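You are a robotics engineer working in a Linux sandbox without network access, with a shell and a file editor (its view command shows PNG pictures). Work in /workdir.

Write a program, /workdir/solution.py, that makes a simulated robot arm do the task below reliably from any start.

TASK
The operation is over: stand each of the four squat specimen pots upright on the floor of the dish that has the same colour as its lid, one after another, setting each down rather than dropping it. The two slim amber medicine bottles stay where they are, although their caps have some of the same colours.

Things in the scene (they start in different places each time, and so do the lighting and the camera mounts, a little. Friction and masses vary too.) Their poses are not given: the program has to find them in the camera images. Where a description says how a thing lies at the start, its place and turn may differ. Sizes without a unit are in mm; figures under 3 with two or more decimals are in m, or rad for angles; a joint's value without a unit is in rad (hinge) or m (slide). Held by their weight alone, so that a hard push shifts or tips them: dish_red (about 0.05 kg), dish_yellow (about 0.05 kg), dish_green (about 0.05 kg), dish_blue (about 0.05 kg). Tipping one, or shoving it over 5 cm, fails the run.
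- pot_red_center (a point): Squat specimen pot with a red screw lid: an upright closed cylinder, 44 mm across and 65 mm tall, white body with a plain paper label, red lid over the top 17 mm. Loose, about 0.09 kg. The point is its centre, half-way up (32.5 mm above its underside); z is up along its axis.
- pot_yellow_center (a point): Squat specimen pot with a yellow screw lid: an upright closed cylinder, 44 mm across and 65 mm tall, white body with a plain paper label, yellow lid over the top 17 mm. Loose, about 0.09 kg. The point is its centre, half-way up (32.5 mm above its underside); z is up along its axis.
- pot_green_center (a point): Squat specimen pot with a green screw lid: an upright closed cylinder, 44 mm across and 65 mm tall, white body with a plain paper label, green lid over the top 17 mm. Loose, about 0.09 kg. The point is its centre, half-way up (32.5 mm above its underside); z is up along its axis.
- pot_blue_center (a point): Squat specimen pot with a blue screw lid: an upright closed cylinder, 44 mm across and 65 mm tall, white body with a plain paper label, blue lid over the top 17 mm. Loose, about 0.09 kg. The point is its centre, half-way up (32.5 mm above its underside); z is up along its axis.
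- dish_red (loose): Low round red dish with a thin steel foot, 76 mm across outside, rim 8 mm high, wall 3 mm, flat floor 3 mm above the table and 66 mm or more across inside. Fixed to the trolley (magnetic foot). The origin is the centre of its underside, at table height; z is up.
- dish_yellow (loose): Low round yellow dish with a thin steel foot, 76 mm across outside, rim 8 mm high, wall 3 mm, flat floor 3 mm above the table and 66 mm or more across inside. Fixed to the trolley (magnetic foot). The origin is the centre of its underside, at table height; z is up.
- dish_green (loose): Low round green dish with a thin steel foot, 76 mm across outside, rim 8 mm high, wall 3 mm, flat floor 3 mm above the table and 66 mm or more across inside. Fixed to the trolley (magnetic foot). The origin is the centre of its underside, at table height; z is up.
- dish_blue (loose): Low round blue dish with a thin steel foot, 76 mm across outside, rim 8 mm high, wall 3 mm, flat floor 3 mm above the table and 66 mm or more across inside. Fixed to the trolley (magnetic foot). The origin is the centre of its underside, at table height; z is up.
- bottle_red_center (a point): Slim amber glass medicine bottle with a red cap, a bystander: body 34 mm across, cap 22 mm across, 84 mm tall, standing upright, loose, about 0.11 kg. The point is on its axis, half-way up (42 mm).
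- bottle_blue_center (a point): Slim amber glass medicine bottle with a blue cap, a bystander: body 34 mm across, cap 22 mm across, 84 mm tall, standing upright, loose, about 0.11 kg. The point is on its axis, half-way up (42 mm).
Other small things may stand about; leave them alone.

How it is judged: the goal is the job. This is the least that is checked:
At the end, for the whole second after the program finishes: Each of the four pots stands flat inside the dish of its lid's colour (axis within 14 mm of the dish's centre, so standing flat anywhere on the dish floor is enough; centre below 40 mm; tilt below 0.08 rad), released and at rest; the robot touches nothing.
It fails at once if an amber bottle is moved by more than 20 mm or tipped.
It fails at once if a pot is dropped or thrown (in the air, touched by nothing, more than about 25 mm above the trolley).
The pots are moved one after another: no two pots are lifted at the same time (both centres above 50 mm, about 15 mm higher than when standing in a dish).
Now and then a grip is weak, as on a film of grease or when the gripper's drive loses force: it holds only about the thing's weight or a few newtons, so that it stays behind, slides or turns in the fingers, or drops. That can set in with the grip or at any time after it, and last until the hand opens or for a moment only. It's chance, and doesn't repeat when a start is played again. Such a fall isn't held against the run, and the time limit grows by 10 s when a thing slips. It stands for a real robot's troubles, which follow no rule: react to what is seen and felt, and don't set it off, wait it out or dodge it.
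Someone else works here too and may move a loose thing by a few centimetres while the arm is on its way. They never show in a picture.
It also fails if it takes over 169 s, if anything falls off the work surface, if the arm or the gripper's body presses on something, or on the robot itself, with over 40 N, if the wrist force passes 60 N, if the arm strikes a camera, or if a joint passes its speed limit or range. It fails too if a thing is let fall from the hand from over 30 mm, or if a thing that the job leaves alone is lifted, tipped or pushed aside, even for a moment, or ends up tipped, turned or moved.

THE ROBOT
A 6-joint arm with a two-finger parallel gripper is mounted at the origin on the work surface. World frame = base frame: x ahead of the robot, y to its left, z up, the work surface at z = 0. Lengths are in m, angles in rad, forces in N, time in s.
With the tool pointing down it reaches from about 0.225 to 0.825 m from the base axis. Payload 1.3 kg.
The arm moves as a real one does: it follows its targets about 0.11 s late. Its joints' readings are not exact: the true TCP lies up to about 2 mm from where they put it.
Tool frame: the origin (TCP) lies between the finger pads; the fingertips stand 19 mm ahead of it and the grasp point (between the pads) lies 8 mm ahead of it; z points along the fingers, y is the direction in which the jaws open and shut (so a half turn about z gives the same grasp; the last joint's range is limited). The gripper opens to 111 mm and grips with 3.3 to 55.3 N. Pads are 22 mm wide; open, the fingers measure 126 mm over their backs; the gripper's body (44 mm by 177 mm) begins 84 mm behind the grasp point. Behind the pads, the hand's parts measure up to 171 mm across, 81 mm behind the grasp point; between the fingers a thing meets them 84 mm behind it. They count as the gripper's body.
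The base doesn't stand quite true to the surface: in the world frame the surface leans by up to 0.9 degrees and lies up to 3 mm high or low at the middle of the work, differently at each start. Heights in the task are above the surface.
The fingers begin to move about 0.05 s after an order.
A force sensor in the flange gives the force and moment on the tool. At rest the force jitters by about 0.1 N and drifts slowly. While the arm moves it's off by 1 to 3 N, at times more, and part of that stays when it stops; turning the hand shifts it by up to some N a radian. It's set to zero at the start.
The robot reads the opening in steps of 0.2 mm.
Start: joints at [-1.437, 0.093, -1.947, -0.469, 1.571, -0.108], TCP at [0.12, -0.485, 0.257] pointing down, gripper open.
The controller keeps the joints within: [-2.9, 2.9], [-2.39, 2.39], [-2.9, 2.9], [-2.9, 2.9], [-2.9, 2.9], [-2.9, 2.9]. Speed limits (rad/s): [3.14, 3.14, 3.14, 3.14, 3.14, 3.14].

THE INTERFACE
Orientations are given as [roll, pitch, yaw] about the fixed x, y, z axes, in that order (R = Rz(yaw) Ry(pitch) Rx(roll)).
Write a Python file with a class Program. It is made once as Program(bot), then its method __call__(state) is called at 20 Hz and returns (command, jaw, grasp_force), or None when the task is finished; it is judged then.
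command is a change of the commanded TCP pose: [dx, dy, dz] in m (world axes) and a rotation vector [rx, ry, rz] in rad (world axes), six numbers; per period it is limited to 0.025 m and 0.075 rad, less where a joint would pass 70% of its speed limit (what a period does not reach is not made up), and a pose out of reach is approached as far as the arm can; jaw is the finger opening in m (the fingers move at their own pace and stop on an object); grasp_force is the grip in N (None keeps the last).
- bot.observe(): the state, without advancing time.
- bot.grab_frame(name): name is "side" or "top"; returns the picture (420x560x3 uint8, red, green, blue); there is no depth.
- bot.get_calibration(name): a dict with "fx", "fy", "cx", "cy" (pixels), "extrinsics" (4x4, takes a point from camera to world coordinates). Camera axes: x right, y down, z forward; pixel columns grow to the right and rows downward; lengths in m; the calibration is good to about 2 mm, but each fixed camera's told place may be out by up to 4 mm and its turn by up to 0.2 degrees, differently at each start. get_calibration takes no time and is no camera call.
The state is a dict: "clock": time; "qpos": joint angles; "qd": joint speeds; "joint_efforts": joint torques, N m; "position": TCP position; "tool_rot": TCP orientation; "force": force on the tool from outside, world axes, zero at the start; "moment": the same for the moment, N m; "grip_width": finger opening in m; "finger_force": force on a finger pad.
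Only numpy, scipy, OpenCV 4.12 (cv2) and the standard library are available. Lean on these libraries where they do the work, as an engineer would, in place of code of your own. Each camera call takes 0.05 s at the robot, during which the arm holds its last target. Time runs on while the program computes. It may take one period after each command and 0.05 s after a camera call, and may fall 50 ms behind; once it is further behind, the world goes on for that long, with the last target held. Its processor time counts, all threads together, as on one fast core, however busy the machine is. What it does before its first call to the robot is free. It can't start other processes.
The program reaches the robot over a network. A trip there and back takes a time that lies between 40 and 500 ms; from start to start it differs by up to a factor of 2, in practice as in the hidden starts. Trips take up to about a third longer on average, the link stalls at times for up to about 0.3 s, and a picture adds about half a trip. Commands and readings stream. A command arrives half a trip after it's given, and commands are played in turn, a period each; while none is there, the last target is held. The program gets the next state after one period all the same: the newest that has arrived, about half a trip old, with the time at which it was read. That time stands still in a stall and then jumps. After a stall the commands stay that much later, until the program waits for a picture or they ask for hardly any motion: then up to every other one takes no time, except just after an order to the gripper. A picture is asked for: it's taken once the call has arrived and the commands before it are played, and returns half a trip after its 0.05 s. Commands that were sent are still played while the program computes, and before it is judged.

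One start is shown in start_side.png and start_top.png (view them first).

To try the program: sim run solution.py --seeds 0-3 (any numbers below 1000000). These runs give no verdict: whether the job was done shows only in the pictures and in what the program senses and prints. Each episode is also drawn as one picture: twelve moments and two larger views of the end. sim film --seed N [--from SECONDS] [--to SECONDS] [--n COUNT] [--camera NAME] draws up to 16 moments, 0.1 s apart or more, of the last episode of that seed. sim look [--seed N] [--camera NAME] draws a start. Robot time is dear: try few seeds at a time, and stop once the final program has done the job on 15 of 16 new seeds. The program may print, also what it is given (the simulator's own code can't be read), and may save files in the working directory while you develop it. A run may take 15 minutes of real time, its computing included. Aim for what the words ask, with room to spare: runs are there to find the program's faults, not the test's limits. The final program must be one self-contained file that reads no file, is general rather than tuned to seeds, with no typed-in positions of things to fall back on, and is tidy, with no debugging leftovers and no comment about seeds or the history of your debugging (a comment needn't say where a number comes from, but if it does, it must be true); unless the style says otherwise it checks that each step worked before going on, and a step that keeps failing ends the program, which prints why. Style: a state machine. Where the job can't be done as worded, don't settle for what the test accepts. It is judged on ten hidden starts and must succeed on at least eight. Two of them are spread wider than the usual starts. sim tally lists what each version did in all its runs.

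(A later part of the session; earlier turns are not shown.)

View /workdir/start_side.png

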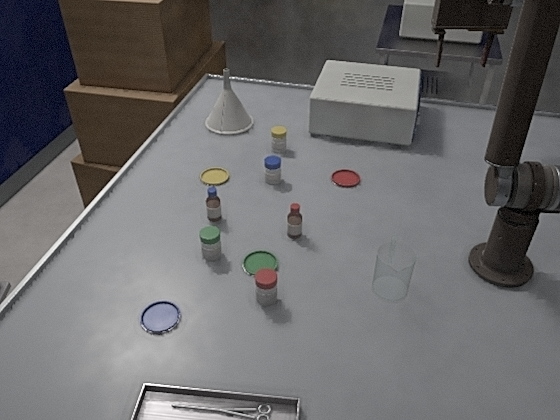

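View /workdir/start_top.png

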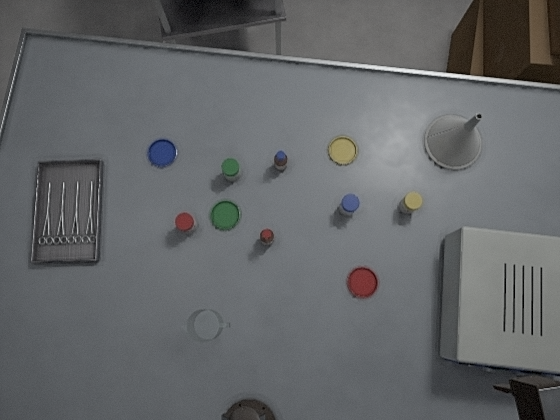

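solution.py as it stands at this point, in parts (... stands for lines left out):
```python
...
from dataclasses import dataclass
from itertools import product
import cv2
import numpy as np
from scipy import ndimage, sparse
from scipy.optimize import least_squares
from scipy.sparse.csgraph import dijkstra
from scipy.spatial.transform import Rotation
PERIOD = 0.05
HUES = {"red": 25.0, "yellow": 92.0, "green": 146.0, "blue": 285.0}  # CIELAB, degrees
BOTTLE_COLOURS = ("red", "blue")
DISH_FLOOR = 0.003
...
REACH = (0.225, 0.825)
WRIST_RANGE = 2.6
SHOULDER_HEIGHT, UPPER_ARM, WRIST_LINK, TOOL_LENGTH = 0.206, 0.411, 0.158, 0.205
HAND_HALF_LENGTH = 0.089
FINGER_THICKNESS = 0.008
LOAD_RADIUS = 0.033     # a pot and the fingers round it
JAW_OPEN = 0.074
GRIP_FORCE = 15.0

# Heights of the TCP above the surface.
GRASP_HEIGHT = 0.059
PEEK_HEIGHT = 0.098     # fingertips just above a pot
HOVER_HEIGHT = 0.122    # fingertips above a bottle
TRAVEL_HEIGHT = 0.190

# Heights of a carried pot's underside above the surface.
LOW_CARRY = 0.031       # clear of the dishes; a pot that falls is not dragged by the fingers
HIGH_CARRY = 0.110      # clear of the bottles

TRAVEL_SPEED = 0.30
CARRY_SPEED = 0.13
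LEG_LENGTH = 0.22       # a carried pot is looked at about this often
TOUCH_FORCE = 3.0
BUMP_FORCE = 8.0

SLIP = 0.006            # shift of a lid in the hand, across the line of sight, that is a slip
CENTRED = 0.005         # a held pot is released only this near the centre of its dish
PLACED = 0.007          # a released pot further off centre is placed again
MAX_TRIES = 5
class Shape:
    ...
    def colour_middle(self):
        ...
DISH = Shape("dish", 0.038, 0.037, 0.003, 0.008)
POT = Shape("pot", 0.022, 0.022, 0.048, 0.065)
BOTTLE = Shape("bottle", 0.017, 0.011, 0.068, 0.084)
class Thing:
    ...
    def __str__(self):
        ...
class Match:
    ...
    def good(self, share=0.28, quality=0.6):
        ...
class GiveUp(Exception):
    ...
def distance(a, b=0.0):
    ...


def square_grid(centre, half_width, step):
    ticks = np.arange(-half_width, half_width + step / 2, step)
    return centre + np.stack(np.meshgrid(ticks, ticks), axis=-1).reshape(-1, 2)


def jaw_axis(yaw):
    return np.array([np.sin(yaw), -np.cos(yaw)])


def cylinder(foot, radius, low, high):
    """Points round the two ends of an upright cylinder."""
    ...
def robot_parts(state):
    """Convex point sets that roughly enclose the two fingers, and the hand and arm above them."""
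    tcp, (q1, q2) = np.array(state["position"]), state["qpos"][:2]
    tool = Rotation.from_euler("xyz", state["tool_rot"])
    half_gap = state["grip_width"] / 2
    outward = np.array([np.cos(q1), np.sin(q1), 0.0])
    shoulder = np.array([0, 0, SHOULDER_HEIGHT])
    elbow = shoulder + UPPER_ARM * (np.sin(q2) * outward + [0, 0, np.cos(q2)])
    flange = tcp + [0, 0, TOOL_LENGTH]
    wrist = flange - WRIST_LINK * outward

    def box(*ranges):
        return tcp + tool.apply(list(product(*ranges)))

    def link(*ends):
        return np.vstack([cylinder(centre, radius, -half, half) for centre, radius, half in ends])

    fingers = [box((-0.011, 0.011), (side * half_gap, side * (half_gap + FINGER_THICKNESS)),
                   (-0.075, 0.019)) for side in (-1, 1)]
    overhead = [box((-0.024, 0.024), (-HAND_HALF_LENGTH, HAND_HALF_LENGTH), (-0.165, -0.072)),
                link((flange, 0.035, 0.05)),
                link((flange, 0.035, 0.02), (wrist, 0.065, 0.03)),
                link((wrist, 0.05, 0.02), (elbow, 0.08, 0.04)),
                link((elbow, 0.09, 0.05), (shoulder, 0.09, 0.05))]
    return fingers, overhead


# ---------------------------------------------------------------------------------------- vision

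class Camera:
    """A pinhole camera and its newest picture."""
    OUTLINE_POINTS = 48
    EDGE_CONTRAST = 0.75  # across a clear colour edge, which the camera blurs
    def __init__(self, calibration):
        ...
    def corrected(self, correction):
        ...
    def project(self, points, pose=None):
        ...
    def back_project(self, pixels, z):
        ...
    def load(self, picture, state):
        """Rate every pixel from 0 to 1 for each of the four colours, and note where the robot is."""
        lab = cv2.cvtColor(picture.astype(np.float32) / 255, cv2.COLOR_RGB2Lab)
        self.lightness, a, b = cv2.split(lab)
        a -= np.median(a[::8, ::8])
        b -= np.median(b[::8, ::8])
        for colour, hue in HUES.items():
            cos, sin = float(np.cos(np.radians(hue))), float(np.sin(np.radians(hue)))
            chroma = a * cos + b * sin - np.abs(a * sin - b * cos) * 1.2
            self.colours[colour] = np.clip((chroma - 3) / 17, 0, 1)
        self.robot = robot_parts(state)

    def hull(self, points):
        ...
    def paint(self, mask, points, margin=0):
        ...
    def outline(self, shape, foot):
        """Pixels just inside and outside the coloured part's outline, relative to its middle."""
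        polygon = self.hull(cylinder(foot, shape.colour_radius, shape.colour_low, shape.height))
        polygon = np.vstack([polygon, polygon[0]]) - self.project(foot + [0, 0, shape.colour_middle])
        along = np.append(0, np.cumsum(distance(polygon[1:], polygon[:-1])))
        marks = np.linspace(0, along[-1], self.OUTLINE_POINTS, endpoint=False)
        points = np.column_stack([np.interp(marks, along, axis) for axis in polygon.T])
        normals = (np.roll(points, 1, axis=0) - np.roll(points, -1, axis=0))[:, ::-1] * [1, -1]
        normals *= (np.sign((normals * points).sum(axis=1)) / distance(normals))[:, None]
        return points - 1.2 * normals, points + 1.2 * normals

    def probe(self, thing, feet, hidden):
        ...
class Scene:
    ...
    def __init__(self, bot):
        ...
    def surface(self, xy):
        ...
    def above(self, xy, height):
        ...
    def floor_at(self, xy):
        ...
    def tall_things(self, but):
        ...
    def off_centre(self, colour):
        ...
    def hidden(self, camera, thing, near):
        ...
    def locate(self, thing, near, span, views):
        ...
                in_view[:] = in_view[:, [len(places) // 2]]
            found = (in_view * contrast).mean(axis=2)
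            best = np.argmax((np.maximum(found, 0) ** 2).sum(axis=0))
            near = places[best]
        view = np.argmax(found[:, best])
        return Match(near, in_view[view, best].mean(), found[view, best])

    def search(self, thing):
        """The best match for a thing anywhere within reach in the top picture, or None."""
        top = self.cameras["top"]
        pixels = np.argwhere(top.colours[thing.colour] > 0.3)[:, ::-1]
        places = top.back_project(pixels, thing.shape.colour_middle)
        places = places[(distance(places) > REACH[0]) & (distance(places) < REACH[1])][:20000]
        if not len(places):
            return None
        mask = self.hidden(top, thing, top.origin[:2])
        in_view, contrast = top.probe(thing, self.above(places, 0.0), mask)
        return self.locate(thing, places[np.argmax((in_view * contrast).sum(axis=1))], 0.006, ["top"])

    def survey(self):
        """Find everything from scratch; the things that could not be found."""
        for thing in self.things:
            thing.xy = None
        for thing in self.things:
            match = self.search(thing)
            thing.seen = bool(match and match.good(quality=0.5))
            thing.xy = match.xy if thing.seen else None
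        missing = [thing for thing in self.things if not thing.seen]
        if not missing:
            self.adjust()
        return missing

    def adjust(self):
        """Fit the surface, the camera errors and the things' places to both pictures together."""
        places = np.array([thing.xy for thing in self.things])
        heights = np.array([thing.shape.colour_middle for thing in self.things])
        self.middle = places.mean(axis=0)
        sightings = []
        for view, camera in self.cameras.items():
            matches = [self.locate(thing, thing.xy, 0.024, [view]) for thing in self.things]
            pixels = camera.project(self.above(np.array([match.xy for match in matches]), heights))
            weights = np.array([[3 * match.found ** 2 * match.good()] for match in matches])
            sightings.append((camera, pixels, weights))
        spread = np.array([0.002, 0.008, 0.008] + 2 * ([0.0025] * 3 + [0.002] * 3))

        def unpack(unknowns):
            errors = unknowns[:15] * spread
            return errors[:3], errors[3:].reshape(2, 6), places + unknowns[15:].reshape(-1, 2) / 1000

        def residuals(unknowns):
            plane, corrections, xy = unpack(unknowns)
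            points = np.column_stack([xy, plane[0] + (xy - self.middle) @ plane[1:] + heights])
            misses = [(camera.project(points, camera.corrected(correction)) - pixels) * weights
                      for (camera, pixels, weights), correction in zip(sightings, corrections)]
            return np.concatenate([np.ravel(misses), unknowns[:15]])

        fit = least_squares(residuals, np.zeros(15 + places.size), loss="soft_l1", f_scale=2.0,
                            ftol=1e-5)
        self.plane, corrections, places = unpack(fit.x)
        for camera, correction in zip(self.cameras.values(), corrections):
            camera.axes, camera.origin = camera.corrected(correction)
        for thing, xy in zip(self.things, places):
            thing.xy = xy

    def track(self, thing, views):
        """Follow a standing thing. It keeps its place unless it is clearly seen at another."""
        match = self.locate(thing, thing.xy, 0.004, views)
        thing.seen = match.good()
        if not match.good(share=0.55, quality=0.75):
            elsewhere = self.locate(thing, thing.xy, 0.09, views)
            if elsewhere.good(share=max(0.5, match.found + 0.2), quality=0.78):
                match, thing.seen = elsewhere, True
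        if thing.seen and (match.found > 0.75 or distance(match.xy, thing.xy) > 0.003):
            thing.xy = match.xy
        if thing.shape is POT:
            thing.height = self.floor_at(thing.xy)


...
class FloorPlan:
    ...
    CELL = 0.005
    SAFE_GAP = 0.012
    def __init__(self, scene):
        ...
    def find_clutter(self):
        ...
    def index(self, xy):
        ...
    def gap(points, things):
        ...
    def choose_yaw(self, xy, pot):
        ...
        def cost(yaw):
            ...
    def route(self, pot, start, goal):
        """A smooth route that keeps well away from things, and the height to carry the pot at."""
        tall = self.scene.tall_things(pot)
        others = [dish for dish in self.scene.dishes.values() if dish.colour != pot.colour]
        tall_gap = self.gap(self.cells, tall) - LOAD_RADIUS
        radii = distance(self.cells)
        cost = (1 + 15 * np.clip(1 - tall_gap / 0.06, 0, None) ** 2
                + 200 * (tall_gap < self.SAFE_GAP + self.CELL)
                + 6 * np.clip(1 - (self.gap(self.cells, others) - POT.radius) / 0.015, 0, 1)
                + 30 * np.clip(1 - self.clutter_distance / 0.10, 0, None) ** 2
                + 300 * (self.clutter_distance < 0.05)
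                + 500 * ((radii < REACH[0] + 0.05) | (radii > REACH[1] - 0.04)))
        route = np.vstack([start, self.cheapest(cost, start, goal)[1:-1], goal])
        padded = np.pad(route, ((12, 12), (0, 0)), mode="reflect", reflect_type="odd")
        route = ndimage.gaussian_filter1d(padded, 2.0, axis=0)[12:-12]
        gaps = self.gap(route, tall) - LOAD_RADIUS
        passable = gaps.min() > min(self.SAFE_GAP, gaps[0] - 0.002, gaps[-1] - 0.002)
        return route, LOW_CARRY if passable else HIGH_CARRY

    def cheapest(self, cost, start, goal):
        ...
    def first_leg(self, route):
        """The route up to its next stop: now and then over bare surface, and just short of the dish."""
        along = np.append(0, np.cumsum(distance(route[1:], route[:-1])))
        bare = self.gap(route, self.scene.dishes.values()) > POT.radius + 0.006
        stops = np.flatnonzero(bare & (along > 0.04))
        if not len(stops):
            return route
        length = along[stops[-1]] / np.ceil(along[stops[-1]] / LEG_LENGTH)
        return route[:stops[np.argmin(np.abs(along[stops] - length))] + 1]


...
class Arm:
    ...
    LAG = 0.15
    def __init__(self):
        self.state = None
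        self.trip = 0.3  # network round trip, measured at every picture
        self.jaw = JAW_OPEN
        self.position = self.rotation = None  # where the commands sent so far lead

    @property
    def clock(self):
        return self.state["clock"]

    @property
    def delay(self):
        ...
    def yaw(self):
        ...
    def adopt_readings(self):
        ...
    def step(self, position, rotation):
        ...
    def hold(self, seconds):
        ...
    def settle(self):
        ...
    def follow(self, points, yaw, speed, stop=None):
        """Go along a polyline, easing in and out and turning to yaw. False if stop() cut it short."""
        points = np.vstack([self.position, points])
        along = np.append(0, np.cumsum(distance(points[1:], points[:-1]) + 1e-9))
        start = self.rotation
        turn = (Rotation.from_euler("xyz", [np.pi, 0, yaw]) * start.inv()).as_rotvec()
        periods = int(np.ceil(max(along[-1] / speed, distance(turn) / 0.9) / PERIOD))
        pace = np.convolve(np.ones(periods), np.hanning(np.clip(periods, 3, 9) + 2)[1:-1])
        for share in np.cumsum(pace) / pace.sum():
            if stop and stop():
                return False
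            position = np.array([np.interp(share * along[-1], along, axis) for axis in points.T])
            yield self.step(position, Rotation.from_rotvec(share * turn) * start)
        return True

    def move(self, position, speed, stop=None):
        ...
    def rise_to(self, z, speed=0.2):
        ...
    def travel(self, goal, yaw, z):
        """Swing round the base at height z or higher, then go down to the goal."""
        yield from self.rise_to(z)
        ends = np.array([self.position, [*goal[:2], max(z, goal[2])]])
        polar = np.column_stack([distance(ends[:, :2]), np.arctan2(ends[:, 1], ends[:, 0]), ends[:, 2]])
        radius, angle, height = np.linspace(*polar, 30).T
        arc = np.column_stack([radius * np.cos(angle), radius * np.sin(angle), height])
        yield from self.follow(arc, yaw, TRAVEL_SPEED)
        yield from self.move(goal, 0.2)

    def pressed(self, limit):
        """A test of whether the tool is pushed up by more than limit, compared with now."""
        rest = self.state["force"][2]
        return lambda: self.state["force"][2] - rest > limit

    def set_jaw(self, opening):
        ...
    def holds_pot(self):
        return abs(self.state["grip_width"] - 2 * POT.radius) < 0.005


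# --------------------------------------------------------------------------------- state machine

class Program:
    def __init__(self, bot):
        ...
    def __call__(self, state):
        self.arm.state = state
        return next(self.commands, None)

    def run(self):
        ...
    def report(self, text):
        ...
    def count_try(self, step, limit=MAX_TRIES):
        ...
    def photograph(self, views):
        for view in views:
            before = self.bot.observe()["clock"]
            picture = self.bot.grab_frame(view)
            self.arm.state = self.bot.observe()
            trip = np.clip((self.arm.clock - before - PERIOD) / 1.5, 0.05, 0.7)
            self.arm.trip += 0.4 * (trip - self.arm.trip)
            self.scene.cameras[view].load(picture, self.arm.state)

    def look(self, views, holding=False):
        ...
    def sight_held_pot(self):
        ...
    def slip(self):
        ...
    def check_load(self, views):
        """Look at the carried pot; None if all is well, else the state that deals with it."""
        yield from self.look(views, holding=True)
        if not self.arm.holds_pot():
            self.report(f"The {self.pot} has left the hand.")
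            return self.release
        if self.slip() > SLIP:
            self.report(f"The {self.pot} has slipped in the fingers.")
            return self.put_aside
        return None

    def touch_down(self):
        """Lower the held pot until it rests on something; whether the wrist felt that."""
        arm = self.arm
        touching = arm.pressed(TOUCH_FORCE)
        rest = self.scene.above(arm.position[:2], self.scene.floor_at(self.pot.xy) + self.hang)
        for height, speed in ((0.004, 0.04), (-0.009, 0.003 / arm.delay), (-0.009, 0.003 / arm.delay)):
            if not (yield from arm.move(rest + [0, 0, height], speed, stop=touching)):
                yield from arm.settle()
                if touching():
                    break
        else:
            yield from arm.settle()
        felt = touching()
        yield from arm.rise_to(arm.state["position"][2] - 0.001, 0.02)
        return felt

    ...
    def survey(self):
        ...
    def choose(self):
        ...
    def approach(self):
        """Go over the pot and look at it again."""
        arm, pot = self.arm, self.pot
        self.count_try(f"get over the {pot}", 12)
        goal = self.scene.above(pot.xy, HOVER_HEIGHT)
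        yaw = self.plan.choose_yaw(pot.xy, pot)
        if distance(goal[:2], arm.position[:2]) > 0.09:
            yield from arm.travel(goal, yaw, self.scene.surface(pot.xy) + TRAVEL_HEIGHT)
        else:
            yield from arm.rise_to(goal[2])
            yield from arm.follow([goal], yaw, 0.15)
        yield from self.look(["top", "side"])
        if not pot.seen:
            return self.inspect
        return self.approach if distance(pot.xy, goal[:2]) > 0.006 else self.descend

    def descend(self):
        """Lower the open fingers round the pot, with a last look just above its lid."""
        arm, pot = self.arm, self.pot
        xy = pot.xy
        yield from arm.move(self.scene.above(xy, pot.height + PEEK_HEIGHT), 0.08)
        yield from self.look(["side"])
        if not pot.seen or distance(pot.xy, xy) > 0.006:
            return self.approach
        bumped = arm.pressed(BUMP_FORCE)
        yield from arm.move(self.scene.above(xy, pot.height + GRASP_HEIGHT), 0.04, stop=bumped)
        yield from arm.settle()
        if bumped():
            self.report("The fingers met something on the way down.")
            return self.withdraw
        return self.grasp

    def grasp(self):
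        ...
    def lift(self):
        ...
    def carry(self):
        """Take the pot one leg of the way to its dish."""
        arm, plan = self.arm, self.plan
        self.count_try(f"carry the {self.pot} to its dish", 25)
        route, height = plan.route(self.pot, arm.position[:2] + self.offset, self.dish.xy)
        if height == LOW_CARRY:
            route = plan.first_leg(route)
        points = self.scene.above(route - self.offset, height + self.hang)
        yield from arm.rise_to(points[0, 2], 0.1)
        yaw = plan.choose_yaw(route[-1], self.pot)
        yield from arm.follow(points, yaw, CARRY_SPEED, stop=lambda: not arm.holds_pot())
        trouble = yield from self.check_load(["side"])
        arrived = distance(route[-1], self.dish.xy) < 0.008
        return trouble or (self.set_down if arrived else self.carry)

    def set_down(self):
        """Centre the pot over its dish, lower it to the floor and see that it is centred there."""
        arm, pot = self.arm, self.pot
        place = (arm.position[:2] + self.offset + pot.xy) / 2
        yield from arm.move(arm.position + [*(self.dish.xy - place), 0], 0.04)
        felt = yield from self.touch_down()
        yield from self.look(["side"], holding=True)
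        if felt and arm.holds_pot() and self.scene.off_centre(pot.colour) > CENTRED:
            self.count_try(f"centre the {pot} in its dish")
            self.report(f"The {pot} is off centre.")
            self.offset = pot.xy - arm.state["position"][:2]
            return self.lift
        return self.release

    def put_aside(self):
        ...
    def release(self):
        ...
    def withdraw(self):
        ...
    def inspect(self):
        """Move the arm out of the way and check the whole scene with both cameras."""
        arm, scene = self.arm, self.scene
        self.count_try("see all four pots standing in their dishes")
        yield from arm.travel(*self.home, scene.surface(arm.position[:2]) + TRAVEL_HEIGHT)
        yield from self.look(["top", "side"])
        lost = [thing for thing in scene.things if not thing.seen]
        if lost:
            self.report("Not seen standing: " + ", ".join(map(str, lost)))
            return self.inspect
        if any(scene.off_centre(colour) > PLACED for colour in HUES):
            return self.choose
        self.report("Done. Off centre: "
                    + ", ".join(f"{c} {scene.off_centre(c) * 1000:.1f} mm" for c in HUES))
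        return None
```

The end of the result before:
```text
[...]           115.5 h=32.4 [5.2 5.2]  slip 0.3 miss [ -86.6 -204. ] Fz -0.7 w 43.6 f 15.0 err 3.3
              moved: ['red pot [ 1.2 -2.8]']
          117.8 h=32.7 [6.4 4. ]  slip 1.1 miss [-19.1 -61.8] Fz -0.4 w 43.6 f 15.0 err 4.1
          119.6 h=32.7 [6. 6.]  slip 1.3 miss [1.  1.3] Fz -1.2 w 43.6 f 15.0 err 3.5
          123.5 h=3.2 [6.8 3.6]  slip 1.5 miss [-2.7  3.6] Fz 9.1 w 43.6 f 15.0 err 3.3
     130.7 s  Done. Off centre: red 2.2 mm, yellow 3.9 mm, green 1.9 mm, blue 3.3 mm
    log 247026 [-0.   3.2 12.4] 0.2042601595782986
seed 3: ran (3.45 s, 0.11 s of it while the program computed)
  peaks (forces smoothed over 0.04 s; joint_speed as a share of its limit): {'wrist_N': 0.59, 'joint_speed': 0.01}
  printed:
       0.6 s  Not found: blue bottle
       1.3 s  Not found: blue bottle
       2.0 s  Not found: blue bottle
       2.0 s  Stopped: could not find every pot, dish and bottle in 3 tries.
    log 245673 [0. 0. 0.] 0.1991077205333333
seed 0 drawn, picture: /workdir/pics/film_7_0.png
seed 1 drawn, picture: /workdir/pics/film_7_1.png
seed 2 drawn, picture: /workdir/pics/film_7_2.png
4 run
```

```bash
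cd /workdir; python3 - <<'E'
import pickle,numpy as np,cv2
np.set_printoptions(precision=1,suppress=True,linewidth=200)
d=pickle.load(open('/workdir/data/run_247026.pk','rb'))
l=None
for st,p,r in d['log']:
    k=(round(st['finger_force']),round(st['grip_width']*2e3))
    if (9<st['clock']<18 or 80<st['clock']<84) and k!=l or 39.8<st['clock']<41.2: print('%.2f'%st['clock'],st['position']*1e3,p*1e3,st['force'],'%.3f %.4f %.1f'%(abs(st['qd']).max(),st['grip_width'],st['finger_force']))
    l=k
d=pickle.load(open('/workdir/data/run_245673.pk','rb'))
import solution as S
class B:
    def get_calibration(s,n): return d['cal'][n]
sc=S.Scene(B())
for c,v,p in d['pics'][:2]: sc.cameras[v].load(p,d['log'][0][0])
sc.survey()
m=sc.search(sc.things[-1]);print(m)
t=d['pics'][1][2][130:230,140:290,::-1];f=cv2.cvtColor((sc.cameras['top'].colours['blue'][130:230,140:290]*255).astype(np.uint8),8)
cv2.imwrite('pics/z.png',cv2.resize(np.hstack([t,f]),None,fx=5,fy=5,interpolation=0))
E
sim film --seed 2 --from 16.2 --to 18 --n 12
```

View /workdir/pics/z.png

```text
11.21 [ 437.9 -271.2   89.7] [ 437.4 -264.8   88.3] [ 0.1 -0.6 -1.2] 0.023 0.0438 11.4
16.97 [332.5 118.2  94.2] [341.6 167.6  93.3] [ 1.  -0.2 -1.5] 0.517 0.0436 11.0
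17.25 [335.8 139.5  94.4] [350.5 204.5  93.8] [ 0.2  1.8 -1.6] 0.566 0.0422 14.6
17.30 [337.3 145.5  94.8] [350.5 204.5  93.8] [-0.   0.   0.7] 0.573 0.0279 0.0
17.36 [339.2 152.5  95. ] [350.5 204.5  93.8] [ 0.1  1.  -0.1] 0.573 0.0103 0.0
17.42 [340.6 160.7  95.1] [350.5 204.5  93.8] [ 0.   0.9 -0.1] 0.572 0.0030 0.0
17.47 [342.2 166.8  95.2] [350.5 204.5  93.8] [-0.2 -0.4 -1.2] 0.565 0.0010 0.0
17.52 [343.7 172.9  95.2] [350.5 204.5  93.8] [ 0.2  0.1 -0. ] 0.562 0.0004 0.0
39.82 [ 490.7 -305.    89.5] [ 493.4 -343.8   87.4] [ 0.4  0.7 -0.5] 0.188 0.0436 15.0
39.87 [ 490.7 -310.8   89.4] [ 493.8 -346.3   87.4] [ 0.3  0.3 -1.4] 0.207 0.0436 15.0
39.92 [ 490.6 -316.9   89.2] [ 494.  -347.7   87.4] [-0.6  0.1 -0.9] 0.218 0.0436 15.0
39.97 [ 490.5 -323.3   89.2] [ 494.  -348.2   87.4] [-0.4  0.2 -0.8] 0.224 0.0436 15.0
40.02 [ 490.5 -329.6   89.1] [ 494.1 -348.4   87.3] [-0.7  0.  -0.3] 0.225 0.0436 15.0
40.08 [ 490.6 -336.4   89. ] [ 494.1 -348.4   87.3] [-0.7 -0.4 -0.5] 0.214 0.0436 15.0
40.11 [ 490.7 -339.9   89. ] [ 494.1 -348.4   87.3] [-0.2  0.1 -1.1] 0.196 0.0436 15.0
40.17 [ 490.8 -346.    88.9] [ 494.1 -348.4   87.3] [ 0.1 -0.7 -1.5] 0.146 0.0436 15.0
40.22 [ 490.6 -349.1   88.9] [ 494.1 -348.4   87.3] [ 0.2 -0.5 -0.8] 0.106 0.0436 15.0
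40.27 [ 489.9 -352.4   88.9] [ 494.1 -348.4   87.3] [-0.3 -0.  -1.2] 0.077 0.0436 15.0
40.33 [ 489.1 -354.4   88.8] [ 494.2 -348.    87.3] [-0.  -0.1 -1.2] 0.077 0.0436 15.0
40.73 [ 494.4 -347.9   88.8] [ 494.8 -346.8   87.3] [ 0.2  0.3 -1. ] 0.198 0.0436 15.0
40.80 [ 493.3 -349.2   88.8] [ 495.5 -345.3   87.3] [-0.1  0.3 -0.8] 0.093 0.0436 15.0
40.85 [ 492.8 -349.8   88.9] [ 496.  -344.1   87.3] [-0.1 -0.2 -1. ] 0.047 0.0436 15.0
40.88 [ 492.8 -349.8   88.8] [ 496.2 -343.7   87.3] [-0.  -0.1 -1.1] 0.022 0.0436 15.0
40.94 [ 493.3 -349.2   88.8] [ 496.2 -343.7   87.3] [-0.1 -0.1 -1.4] 0.100 0.0436 15.0
41.00 [ 494.1 -348.3   88.8] [ 496.2 -343.7   87.1] [ 0.1 -0.2 -0.6] 0.091 0.0436 15.0
41.03 [ 494.4 -347.9   88.8] [ 496.2 -343.7   86.7] [-0.2 -0.5 -1. ] 0.075 0.0436 15.0
41.08 [ 494.5 -347.6   88.8] [ 496.2 -343.7   85.9] [-0.2 -0.6 -0.9] 0.032 0.0436 15.0
41.12 [ 495.  -347.    88.8] [ 496.2 -343.7   84.7] [ 0.  -0.4 -0.8] 0.045 0.0436 15.0
80.64 [334.9 130.6  61.8] [336.6 132.9  60.2] [0.2 0.9 0.1] 0.001 0.0729 0.0
80.69 [334.9 130.6  61.8] [336.6 132.9  60.2] [0.1 1.  0.1] 0.002 0.0675 0.0
80.74 [334.9 130.6  61.8] [336.6 132.9  60.2] [-0.   0.9 -0. ] 0.004 0.0606 0.0
80.79 [334.9 130.6  61.8] [336.6 132.9  60.2] [0.2 1.  0. ] 0.002 0.0529 0.0
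80.84 [335.  129.6  61.7] [336.6 132.9  60.2] [-0.2  0.5  0.6] 0.103 0.0450 0.1
80.89 [335.1 129.5  61.7] [336.6 132.9  60.2] [ 0.4  0.9 -0.3] 0.015 0.0436 15.0
81.08 [335.1 129.9  61.8] [336.6 132.9  60.2] [0.  0.8 0.2] 0.023 0.0438 9.7
81.13 [335.1 129.9  61.8] [336.6 132.9  60.2] [0.1 0.5 0.3] 0.005 0.0438 8.9
82.50 [331.4 130.2  69.6] [336.6 132.9  90.7] [-0.8  0.5 -1.3] 0.303 0.0436 8.8
82.70 [331.8 130.3  81.8] [336.6 132.9  92.9] [ 0.2  1.1 -1.2] 0.314 0.0430 8.8
82.74 [332.2 130.6  84.5] [336.6 132.9  92.9] [-0.   0.9  1.4] 0.270 0.0366 0.0
82.79 [332.9 130.6  87.4] [336.6 132.9  92.9] [0.6 1.2 0. ] 0.297 0.0206 0.0
82.85 [332.9 130.4  89.7] [336.6 132.9  92.9] [-0.4  1.2 -0.1] 0.192 0.0065 0.0
82.89 [333.2 130.6  91.3] [336.6 132.9  92.9] [ 0.   1.  -0.4] 0.141 0.0026 0.0
82.92 [333.6 130.5  92.2] [336.6 132.9  92.9] [-0.2  1.  -0.2] 0.103 0.0012 0.0
82.97 [333.8 130.6  93.1] [336.6 132.9  92.9] [ 0.   0.9 -0.1] 0.062 0.0004 0.0
Match(xy=array([0.6, 0.3]), in_view=np.float32(1.0), found=np.float32(0.49005318))
picture: /workdir/pics/part_0_2.png
```

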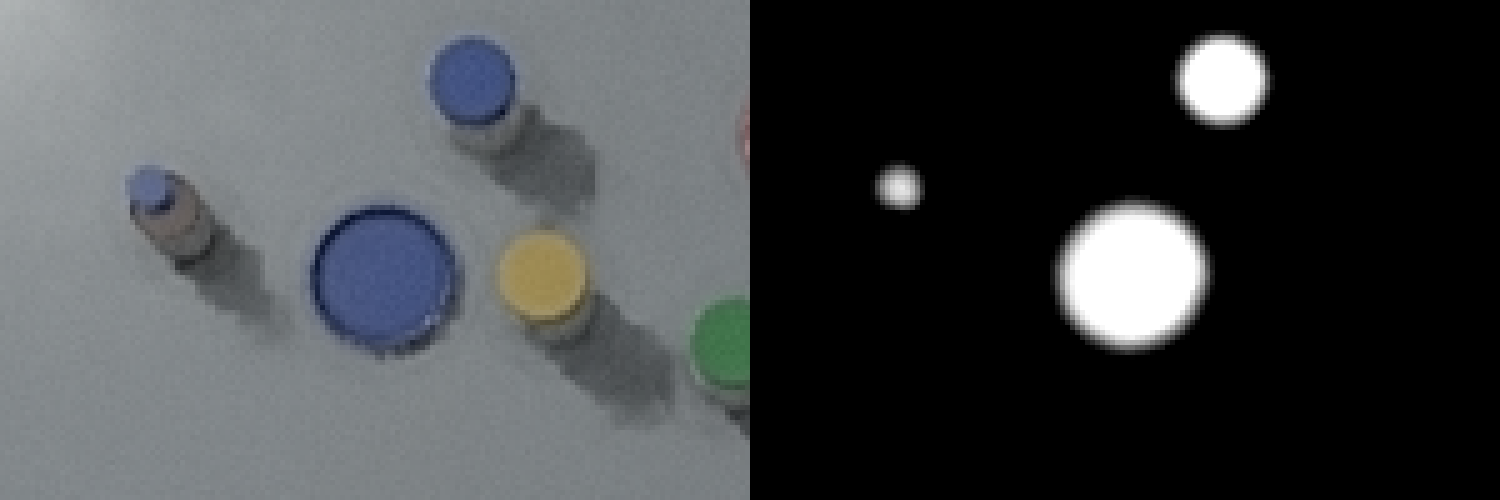

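```bash
cd /workdir; python3 - <<'E'
s=open('/workdir/solution.py').read()
def rep(a,b):
    global s
    assert s.count(a)==1,(s.count(a),a)
    s=s.replace(a,b)
def between(a,b,new):
    global s
    i=s.index(a);j=s.index(b,i);s=s[:i]+new+s[j:]
rep('''            chroma = a * cos + b * sin - np.abs(a * sin - b * cos) * 1.2
            self.colours[colour] = np.clip((chroma - 3) / 17, 0, 1)
''','''            chroma = np.maximum(a * cos + b * sin - np.abs(a * sin - b * cos) * 1.2 - 1.5, 0)
            strongest = cv2.dilate(chroma, np.ones((7, 7), np.uint8))  # low where there is glare
            self.colours[colour] = chroma / np.maximum(strongest, 12)
''')
rep('EDGE_CONTRAST = 0.75','EDGE_CONTRAST = 0.60')
between('    def search(','    def adjust(','''    def search(self, thing):
        """Look for a thing at every patch of its colour that nothing else explains."""
        matches = []
        for view, camera in self.cameras.items():
            unexplained = camera.colours[thing.colour] * (1 - self.hidden(camera, thing, camera.origin[:2]))
            _, _, stats, centres = cv2.connectedComponentsWithStats((unexplained > 0.5).astype(np.uint8))
            centres = centres[1:][stats[1:, cv2.CC_STAT_AREA] > 12]
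            matches += [self.locate(thing, xy, 0.03, [view])
                        for xy in camera.back_project(centres, thing.shape.colour_middle)
                        if REACH[0] < distance(xy) < REACH[1]]
        best = max(matches, key=lambda match: match.found, default=None)
        thing.seen = best is not None and best.good(share=0.55, quality=0.7)
        if thing.seen:
            thing.xy = best.xy

    def survey(self):
        """Find everything from scratch; the things that could not be found."""
        for thing in self.things:
            thing.xy = None
        for thing in self.things:
            self.search(thing)
        missing = [thing for thing in self.things if not thing.seen]
        if not missing:
            self.adjust()
        return missing

''')
rep('''    def track(self''','''    def shift(self, change):
        """Move the cameras, and with them all they have seen, along the surface."""
        for camera in self.cameras.values():
            camera.origin = camera.origin + [*change, 0]
        for thing in self.things:
            thing.xy = thing.xy + change

    def track(self''')
rep('''def jaw_axis(''','''def lengths_along(points):
    return np.append(0, np.cumsum(distance(points[1:], points[:-1]) + 1e-9))


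def interpolate(points, lengths):
    """The places at some lengths along a polyline."""
    along = lengths_along(points)
    return np.stack([np.interp(lengths, along, axis) for axis in points.T], axis=-1)


def rounded(points, radius):
    """A polyline with the same ends and its corners rounded off."""
    length = lengths_along(points)[-1]
    even = interpolate(points, np.linspace(0, length, int(3 * length / radius) + 2))
    padded = np.pad(even, ((12, 12), (0, 0)), mode="reflect", reflect_type="odd")
    return ndimage.gaussian_filter1d(padded, 3.0, axis=0)[12:-12]


def jaw_axis(''')
rep('''        along = np.append(0, np.cumsum(distance(polygon[1:], polygon[:-1])))
        marks = np.linspace(0, along[-1], self.OUTLINE_POINTS, endpoint=False)
        points = np.column_stack([np.interp(marks, along, axis) for axis in polygon.T])
''','''        marks = np.linspace(0, lengths_along(polygon)[-1], self.OUTLINE_POINTS, endpoint=False)
        points = interpolate(polygon, marks)
''')
rep('''        route = np.vstack([start, self.cheapest(cost, start, goal)[1:-1], goal])
        padded = np.pad(route, ((12, 12), (0, 0)), mode="reflect", reflect_type="odd")
        route = ndimage.gaussian_filter1d(padded, 2.0, axis=0)[12:-12]
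''','''        route = rounded(np.vstack([start, self.cheapest(cost, start, goal)[1:-1], goal]), 0.014)
''')
rep("along = np.append(0, np.cumsum(distance(route[1:], route[:-1])))","along = lengths_along(route)")
between('        points = np.vstack([self.position, points])','    def move(','''        points = np.vstack([self.position, points])
        length, start = lengths_along(points)[-1], self.rotation
        turn = (Rotation.from_euler("xyz", [np.pi, 0, yaw]) * start.inv()).as_rotvec()
        periods = int(np.ceil(max(length / speed, distance(turn) / 0.9) / PERIOD))
        easing = np.hanning(np.clip(int(speed * 100), 4, 12) + 2)[1:-1]
        pace = np.convolve(np.ones(periods), easing)
        for share in np.cumsum(pace) / pace.sum():
            if stop and stop():
                return False
            yield self.step(interpolate(points, share * length), Rotation.from_rotvec(share * turn) * start)
        return True

''')
between('        yield from self.rise_to(z)\n        ends','    def pressed(','''        ends = np.array([self.position, goal])
        polar = np.column_stack([distance(ends[:, :2]), np.arctan2(ends[:, 1], ends[:, 0]),
                                 np.maximum(ends[:, 2], z)])
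        radius, angle, height = np.linspace(*polar, 30).T
        arc = np.column_stack([radius * np.cos(angle), radius * np.sin(angle), height])
        yield from self.follow(rounded(np.vstack([self.position, arc, goal]), 0.025), yaw, TRAVEL_SPEED)

''')
rep('''        return abs(self.state["grip_width"] - 2 * POT.radius) < 0.005
''','''        return abs(self.state["grip_width"] - 2 * POT.radius) < 0.005

    def grips_firmly(self):
        return self.state["finger_force"] > 0.85 * GRIP_FORCE
''')
rep("PEEK_HEIGHT = 0.098     # fingertips just above a pot","PEEK_HEIGHT = 0.078     # fingertips just below the top of a pot")
rep("TRAVEL_SPEED = 0.30","TRAVEL_SPEED = 0.28")
rep('''        if self.slip() > SLIP:
            self.report(f"The {self.pot} has slipped in the fingers.")
            return self.put_aside
''','''        if self.slip() > SLIP or not self.arm.grips_firmly():
            self.report(f"The {self.pot} is slipping in the fingers.")
            return self.put_aside
''')
rep('''        yield from self.look(views, holding=True)
        if not self.arm.holds_pot():
            self.report(f"The {self.pot} has left the hand.")
''','''        yield from self.look(views, holding=True)
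        if self.arm.holds_pot() and self.slip() > SLIP:  # the arm may still have been swaying
            yield from self.look(["side"], holding=True)
        if not self.arm.holds_pot():
            self.report(f"The {self.pot} has left the hand.")
            self.pot.xy = self.arm.last_held + self.offset
''')
rep('''        self.position = self.rotation = None  # where the commands sent so far lead
''','''        self.position = self.rotation = None  # where the commands sent so far lead
        self.last_held = None                 # where the TCP last was with a pot in the fingers

    def sense(self, state):
        self.state = state
        if self.holds_pot():
            self.last_held = np.array(state["position"][:2])
''')
rep("        self.arm.state = state\n","        self.arm.sense(state)\n")
rep("self.arm.state = self.bot.observe()","self.arm.sense(self.bot.observe())")
rep('''        for height, speed in ((0.004, 0.04), (-0.009, 0.003 / arm.delay), (-0.009, 0.003 / arm.delay)):
            if not (yield from arm.move(rest + [0, 0, height], speed, stop=touching)):
                yield from arm.settle()
                if touching():
                    break
        else:
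            yield from arm.settle()
        felt = touching()
''','''        yield from arm.move(rest + [0, 0, 0.003], 0.04, stop=touching)
        for _ in range(3):  # a stop may be due to the sensor's error in motion
            at_limit = yield from arm.move(rest - [0, 0, 0.012], 0.003 / arm.delay, stop=touching)
            yield from arm.settle()
            if at_limit or touching():
                break
        felt = touching()
''')
rep('''        yield from self.look(["top", "side"])
        if not pot.seen:
''','''        yield from self.look(["top", "side"])
        arm.adopt_readings()
        if not pot.seen:
''')
rep("self.approach if distance(pot.xy, goal[:2]) > 0.006 else","self.approach if distance(pot.xy, arm.position[:2]) > 0.008 else")
between('        """Lower the open fingers round','    def lift(','''        """Lower the open fingers round the pot, with a last look once their tips are past its top."""
        arm, pot = self.arm, self.pot
        xy, bumped = pot.xy, arm.pressed(BUMP_FORCE)
        waypoints = [self.scene.above(xy, pot.height + height) for height in (0.105, PEEK_HEIGHT)]
        yield from arm.follow(waypoints, arm.yaw, 0.06)
        yield from self.look(["side"])
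        if bumped() or not pot.seen or distance(pot.xy, xy) > 0.006:
            self.report(f"The fingers are not round the {pot}.")
            return self.approach
        yield from arm.move(self.scene.above(xy, pot.height + GRASP_HEIGHT), 0.05, stop=bumped)
        yield from arm.settle()
        if bumped():
            self.report("The fingers met something on the way down.")
            return self.approach
        return self.grasp

    def grasp(self):
        """Shut the fingers and note how the pot sits between them."""
        arm, pot = self.arm, self.pot
        yield from arm.set_jaw(0.0)
        tcp = arm.state["position"]
        self.hang = tcp[2] - self.scene.surface(tcp[:2]) - pot.height
        self.offset = np.zeros(2)
        yield from self.look(["side"], holding=True)
        self.offset = pot.xy - tcp[:2]
        if not (arm.holds_pot() and arm.grips_firmly() and distance(self.offset) < 0.015):
            self.report(f"The {pot} is not firmly in the hand.")
            return self.release
        # The jaws centre the pot, so what is seen of an offset along them is the cameras' error.
        error = jaw_axis(arm.yaw) * (self.offset @ jaw_axis(arm.yaw))
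        self.scene.shift(-error)
        self.offset -= error
        return self.lift

''')
rep('''        trouble = yield from self.check_load(["side"])
        arrived = distance(route[-1], self.dish.xy) < 0.008
        return trouble or (self.set_down if arrived else self.carry)
''','''        if distance(route[-1], self.dish.xy) < 0.008:
            yield from arm.settle()
        trouble = yield from self.check_load(["side"])
        return trouble or (self.set_down if distance(route[-1], self.dish.xy) < 0.008 else self.carry)
''')
rep('''        place = (arm.position[:2] + self.offset + pot.xy) / 2
        yield from arm.move(arm.position + [*(self.dish.xy - place), 0], 0.04)
''','''        offset = (self.offset + pot.xy - arm.state["position"][:2]) / 2
        yield from arm.move(np.append(self.dish.xy - offset, arm.position[2]), 0.04)
''')
rep('''        lost = [thing for thing in scene.things if not thing.seen]
''','''        for thing in scene.things:
            if not thing.seen:
                scene.search(thing)
        lost = [thing for thing in scene.things if not thing.seen]
''')
open('/workdir/solution.py','w').write(s)
E
for r in 245673 255335 247026 255838; do python3 t2.py $r | grep -v '\[\]$' | awk 'NR<=11 || !/HELD/ || /miss \[ *-?[0-9]\.[0-9]* +-?[0-9]\./'; done
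```

```text
[] [ 0.  10.6  1.1] 0.34763383865356445
red dish [648.6 -63.9] [0.  0.4] 0.84/1.00 [0. 0.] 0.79/1.00
yellow dish [ 470.4 -103.7] [0. 0.] 0.72/1.00 [ 0.  -0.4] 0.68/1.00
green dish [378.6 347.9] [0.  0.4] 0.77/1.00 [ 0.  -0.8] 0.74/1.00
blue dish [568.6 160.7] [-0.4  0.4] 0.79/1.00 [0.4 0. ] 0.75/1.00
red pot [ 655.8 -232.2] [ 0.4 -1.2] 0.78/1.00 [0.  0.4] 0.77/1.00
yellow pot [554.3  72.6] [ 0.  -0.4] 0.71/1.00 [ 0.4 -0.4] 0.74/1.00
green pot [523.4 -22.2] [0.4 0. ] 0.76/1.00 [0.4 0. ] 0.74/1.00
blue pot [655.6 111.4] [ 0.  -0.4] 0.76/1.00 [0.4 0.4] 0.79/1.00
red bottle [ 458.3 -244.3] [0.  1.6] 0.73/1.00 [ 0.  -0.8] 0.72/1.00
blue bottle [590.8 264.6] [-0.4 -1.2] 0.73/1.00 [0.8 1.2] 0.76/1.00
[('red', np.float64(168.9)), ('yellow', np.float64(195.3)), ('green', np.float64(397.4)), ('blue', np.float64(100.1))]
[] [ 0.5 -6.7  2.3] 0.4245295524597168
red dish [681.5 -17.1] [-0.8  0.8] 0.63/0.75 [ 0.  -0.4] 0.83/1.00
yellow dish [392.3 206.4] [0.4 0. ] 0.76/1.00 [-0.8 -0.4] 0.73/1.00
green dish [546.6 118. ] [-0.4  0. ] 0.76/1.00 [0. 0.] 0.74/1.00
blue dish [540.7 -61.1] [0.4 0. ] 0.82/1.00 [-0.4 -0.4] 0.78/1.00
red pot [530.3 254.5] [ 0.4 -0.4] 0.77/1.00 [-0.4  0. ] 0.79/1.00
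yellow pot [633.5  93.3] [-0.8  1.2] 0.81/1.00 [ 0.4 -1.6] 0.68/1.00
green pot [ 392.8 -146.9] [ 0.  -1.2] 0.73/1.00 [0. 0.] 0.77/1.00
blue pot [ 491.5 -270.4] [ 0.8 -2.4] 0.79/1.00 [0.  0.4] 0.84/1.00
red bottle [ 657.2 -242.4] [-0.4  1.6] 0.77/1.00 [ 0.  -0.4] 0.72/1.00
blue bottle [608.4 261.7] [ 0.  -0.4] 0.76/1.00 [0.8 0.8] 0.79/1.00
16.0 0.13 ['HELD [-0.8  2.8] 0.81/1.00 miss [-5.5  5.8]']
21.7 0.14 ['HELD [-1.6  3.2] 0.78/1.00 miss [-1.8  0.9]']
24.1 0.17 ['blue pot - 0.33/1.00']
27.6 0.29 ['blue pot [-3.2  8. ] 0.56/0.75']
40.5 0.13 ['HELD [-1.2  4.4] 0.72/1.00 miss [-3.8  3. ]']
46.2 0.18 ['HELD [-1.6  4.4] 0.72/0.99 miss [-2.3  3. ]']
48.6 0.20 ['green pot - 0.44/0.83']
51.0 0.26 ['green pot [-3.6  4. ] 0.50/0.66']
64.8 0.16 ['HELD [0.4 3.6] 0.67/1.00 miss [-5.1  4.9]']
70.6 0.19 ['HELD [0.  4.4] 0.55/0.80 miss [-2.5  2.6]', 'blue pot [-0.8  3.2] 0.34/0.39']
73.1 0.20 ['yellow pot - 0.25/0.74']
76.6 0.48 ['yellow pot [-4.   6.8] 0.44/0.59']
93.5 0.23 ['HELD [-4.   7.6] 0.74/1.00 miss [-2.4  2.1]']
99.0 0.25 ['HELD [-4.4  8.8] 0.75/1.00 miss [ 0.5 -1.3]', 'red bottle - 0.24/0.44']
101.4 0.20 ['red pot - 0.46/0.99']
106.3 0.30 ['red pot [-5.6  5.6] 0.58/0.72']
[('red', np.float64(9.2)), ('yellow', np.float64(4.4)), ('green', np.float64(1.7)), ('blue', np.float64(10.5))]
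[] [-0.3  0.2 11.9] 0.4362220764160156
red dish [428.5 -25.6] [0.  0.8] 0.82/0.97 [-0.8 -0.4] 0.80/1.00
yellow dish [530.2  15.1] [0.4 0.8] 0.75/1.00 [-0.8  0. ] 0.74/1.00
green dish [373.5 348. ] [-0.4  0. ] 0.75/1.00 [0.4 0. ] 0.76/1.00
blue dish [ 500.3 -344.2] [1.2 2.8] 0.61/0.75 [-0.4  0. ] 0.76/1.00
red pot [613.2  68.6] [0.4 0. ] 0.77/1.00 [0.  0.4] 0.81/1.00
yellow pot [613.1 216.5] [ 0.  -0.8] 0.72/1.00 [0.  0.8] 0.70/1.00
green pot [ 440.9 -268.7] [-2.  0.] 0.71/1.00 [1.2 0. ] 0.78/1.00
blue pot [489.3 -94.2] [0.4 0. ] 0.77/1.00 [0. 0.] 0.81/1.00
red bottle [599.9 -82.8] [0.8 0.4] 0.73/1.00 [-0.4 -0.8] 0.74/1.00
blue bottle [428.4 113.6] [-0.4 -1.2] 0.80/1.00 [0.4 0.4] 0.83/1.00
4.5 0.32 ['blue dish [1.2 2.8] 0.61/0.75']
17.9 0.28 ['blue pot [-4.4 -0.4] 0.81/1.00']
20.4 0.26 ['green pot - 0.04/0.52']
25.6 0.33 ['green pot [-1.2 37.6] 0.09/1.00']
40.7 0.14 ['HELD [ 3.2 -1.2] 0.82/1.00 miss [1.9 5.4]']
44.6 0.20 ['HELD [7.6 4.8] 0.84/1.00 miss [-4.  -0.7]', 'blue dish [2.  2.4] 0.68/0.69']
52.8 0.22 ['red bottle - 0.18/0.45']
67.2 0.24 ['HELD [7.2 4.4] 0.71/1.00 miss [1.1 2.5]']
71.2 0.27 ['HELD [6.8 6. ] 0.53/0.76 miss [-0.3  1.2]']
83.7 0.35 ['green pot [-5.6 -2. ] 0.60/1.00']
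98.3 0.18 ['HELD [4.8 9.2] 0.54/0.75 miss [ 4.  -1.6]']
102.4 0.24 ['HELD [ 5.2 10. ] 0.40/0.49 miss [-1.6 -2.4]']
108.7 0.34 ['blue dish [-2.  -2.4] 0.59/0.68']
119.6 0.20 ['HELD [6.  1.6] 0.76/1.00 miss [2.2 2.1]']
123.5 0.20 ['HELD [7.6 3.2] 0.57/0.79 miss [-2.   3.1]']
126.1 0.19 ['blue dish [3.6 2.8] 0.34/0.35']
[('red', np.float64(1.2)), ('yellow', np.float64(3.7)), ('green', np.float64(2.9)), ('blue', np.float64(2.9))]
[Thing(shape=Shape(kind='pot', radius=0.022, colour_radius=0.022, colour_low=0.048, height=0.065), colour='yellow', xy=None, height=0.0, seen=np.False_)] [0. 0. 0.] 0.2253711223602295
red dish [563.4 125.5] [0. 0.] 0.82/1.00 [7.2 1.6] 0.80/1.00
yellow dish [ 543.6 -164.8] [-6.8  5.2] 0.75/1.00 [0. 0.] 0.75/1.00
green dish [637.2 222.5] [0. 0.] 0.77/1.00 [8.  3.2] 0.75/1.00
blue dish [710.4 -15.3] [0. 0.] 0.64/0.76 [ 8.4 -2.4] 0.75/1.00
red pot [611.7 -67.9] [-7.6  1.6] 0.79/1.00 [0. 0.] 0.79/1.00
Traceback (most recent call last):
  File "/workdir/t2.py", line 13, in <module>
    for th in sc.things: print(th,th.xy*1e3,*['%s %.2f/%.2f'%((m.xy-th.xy)*1e3,m.found,m.in_view) for m in [sc.locate(th,th.xy,.008,[v]) for v in('side','top')]])
                                  ~~~~~^~~~
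TypeError: unsupported operand type(s) for *: 'NoneType' and 'float'
```

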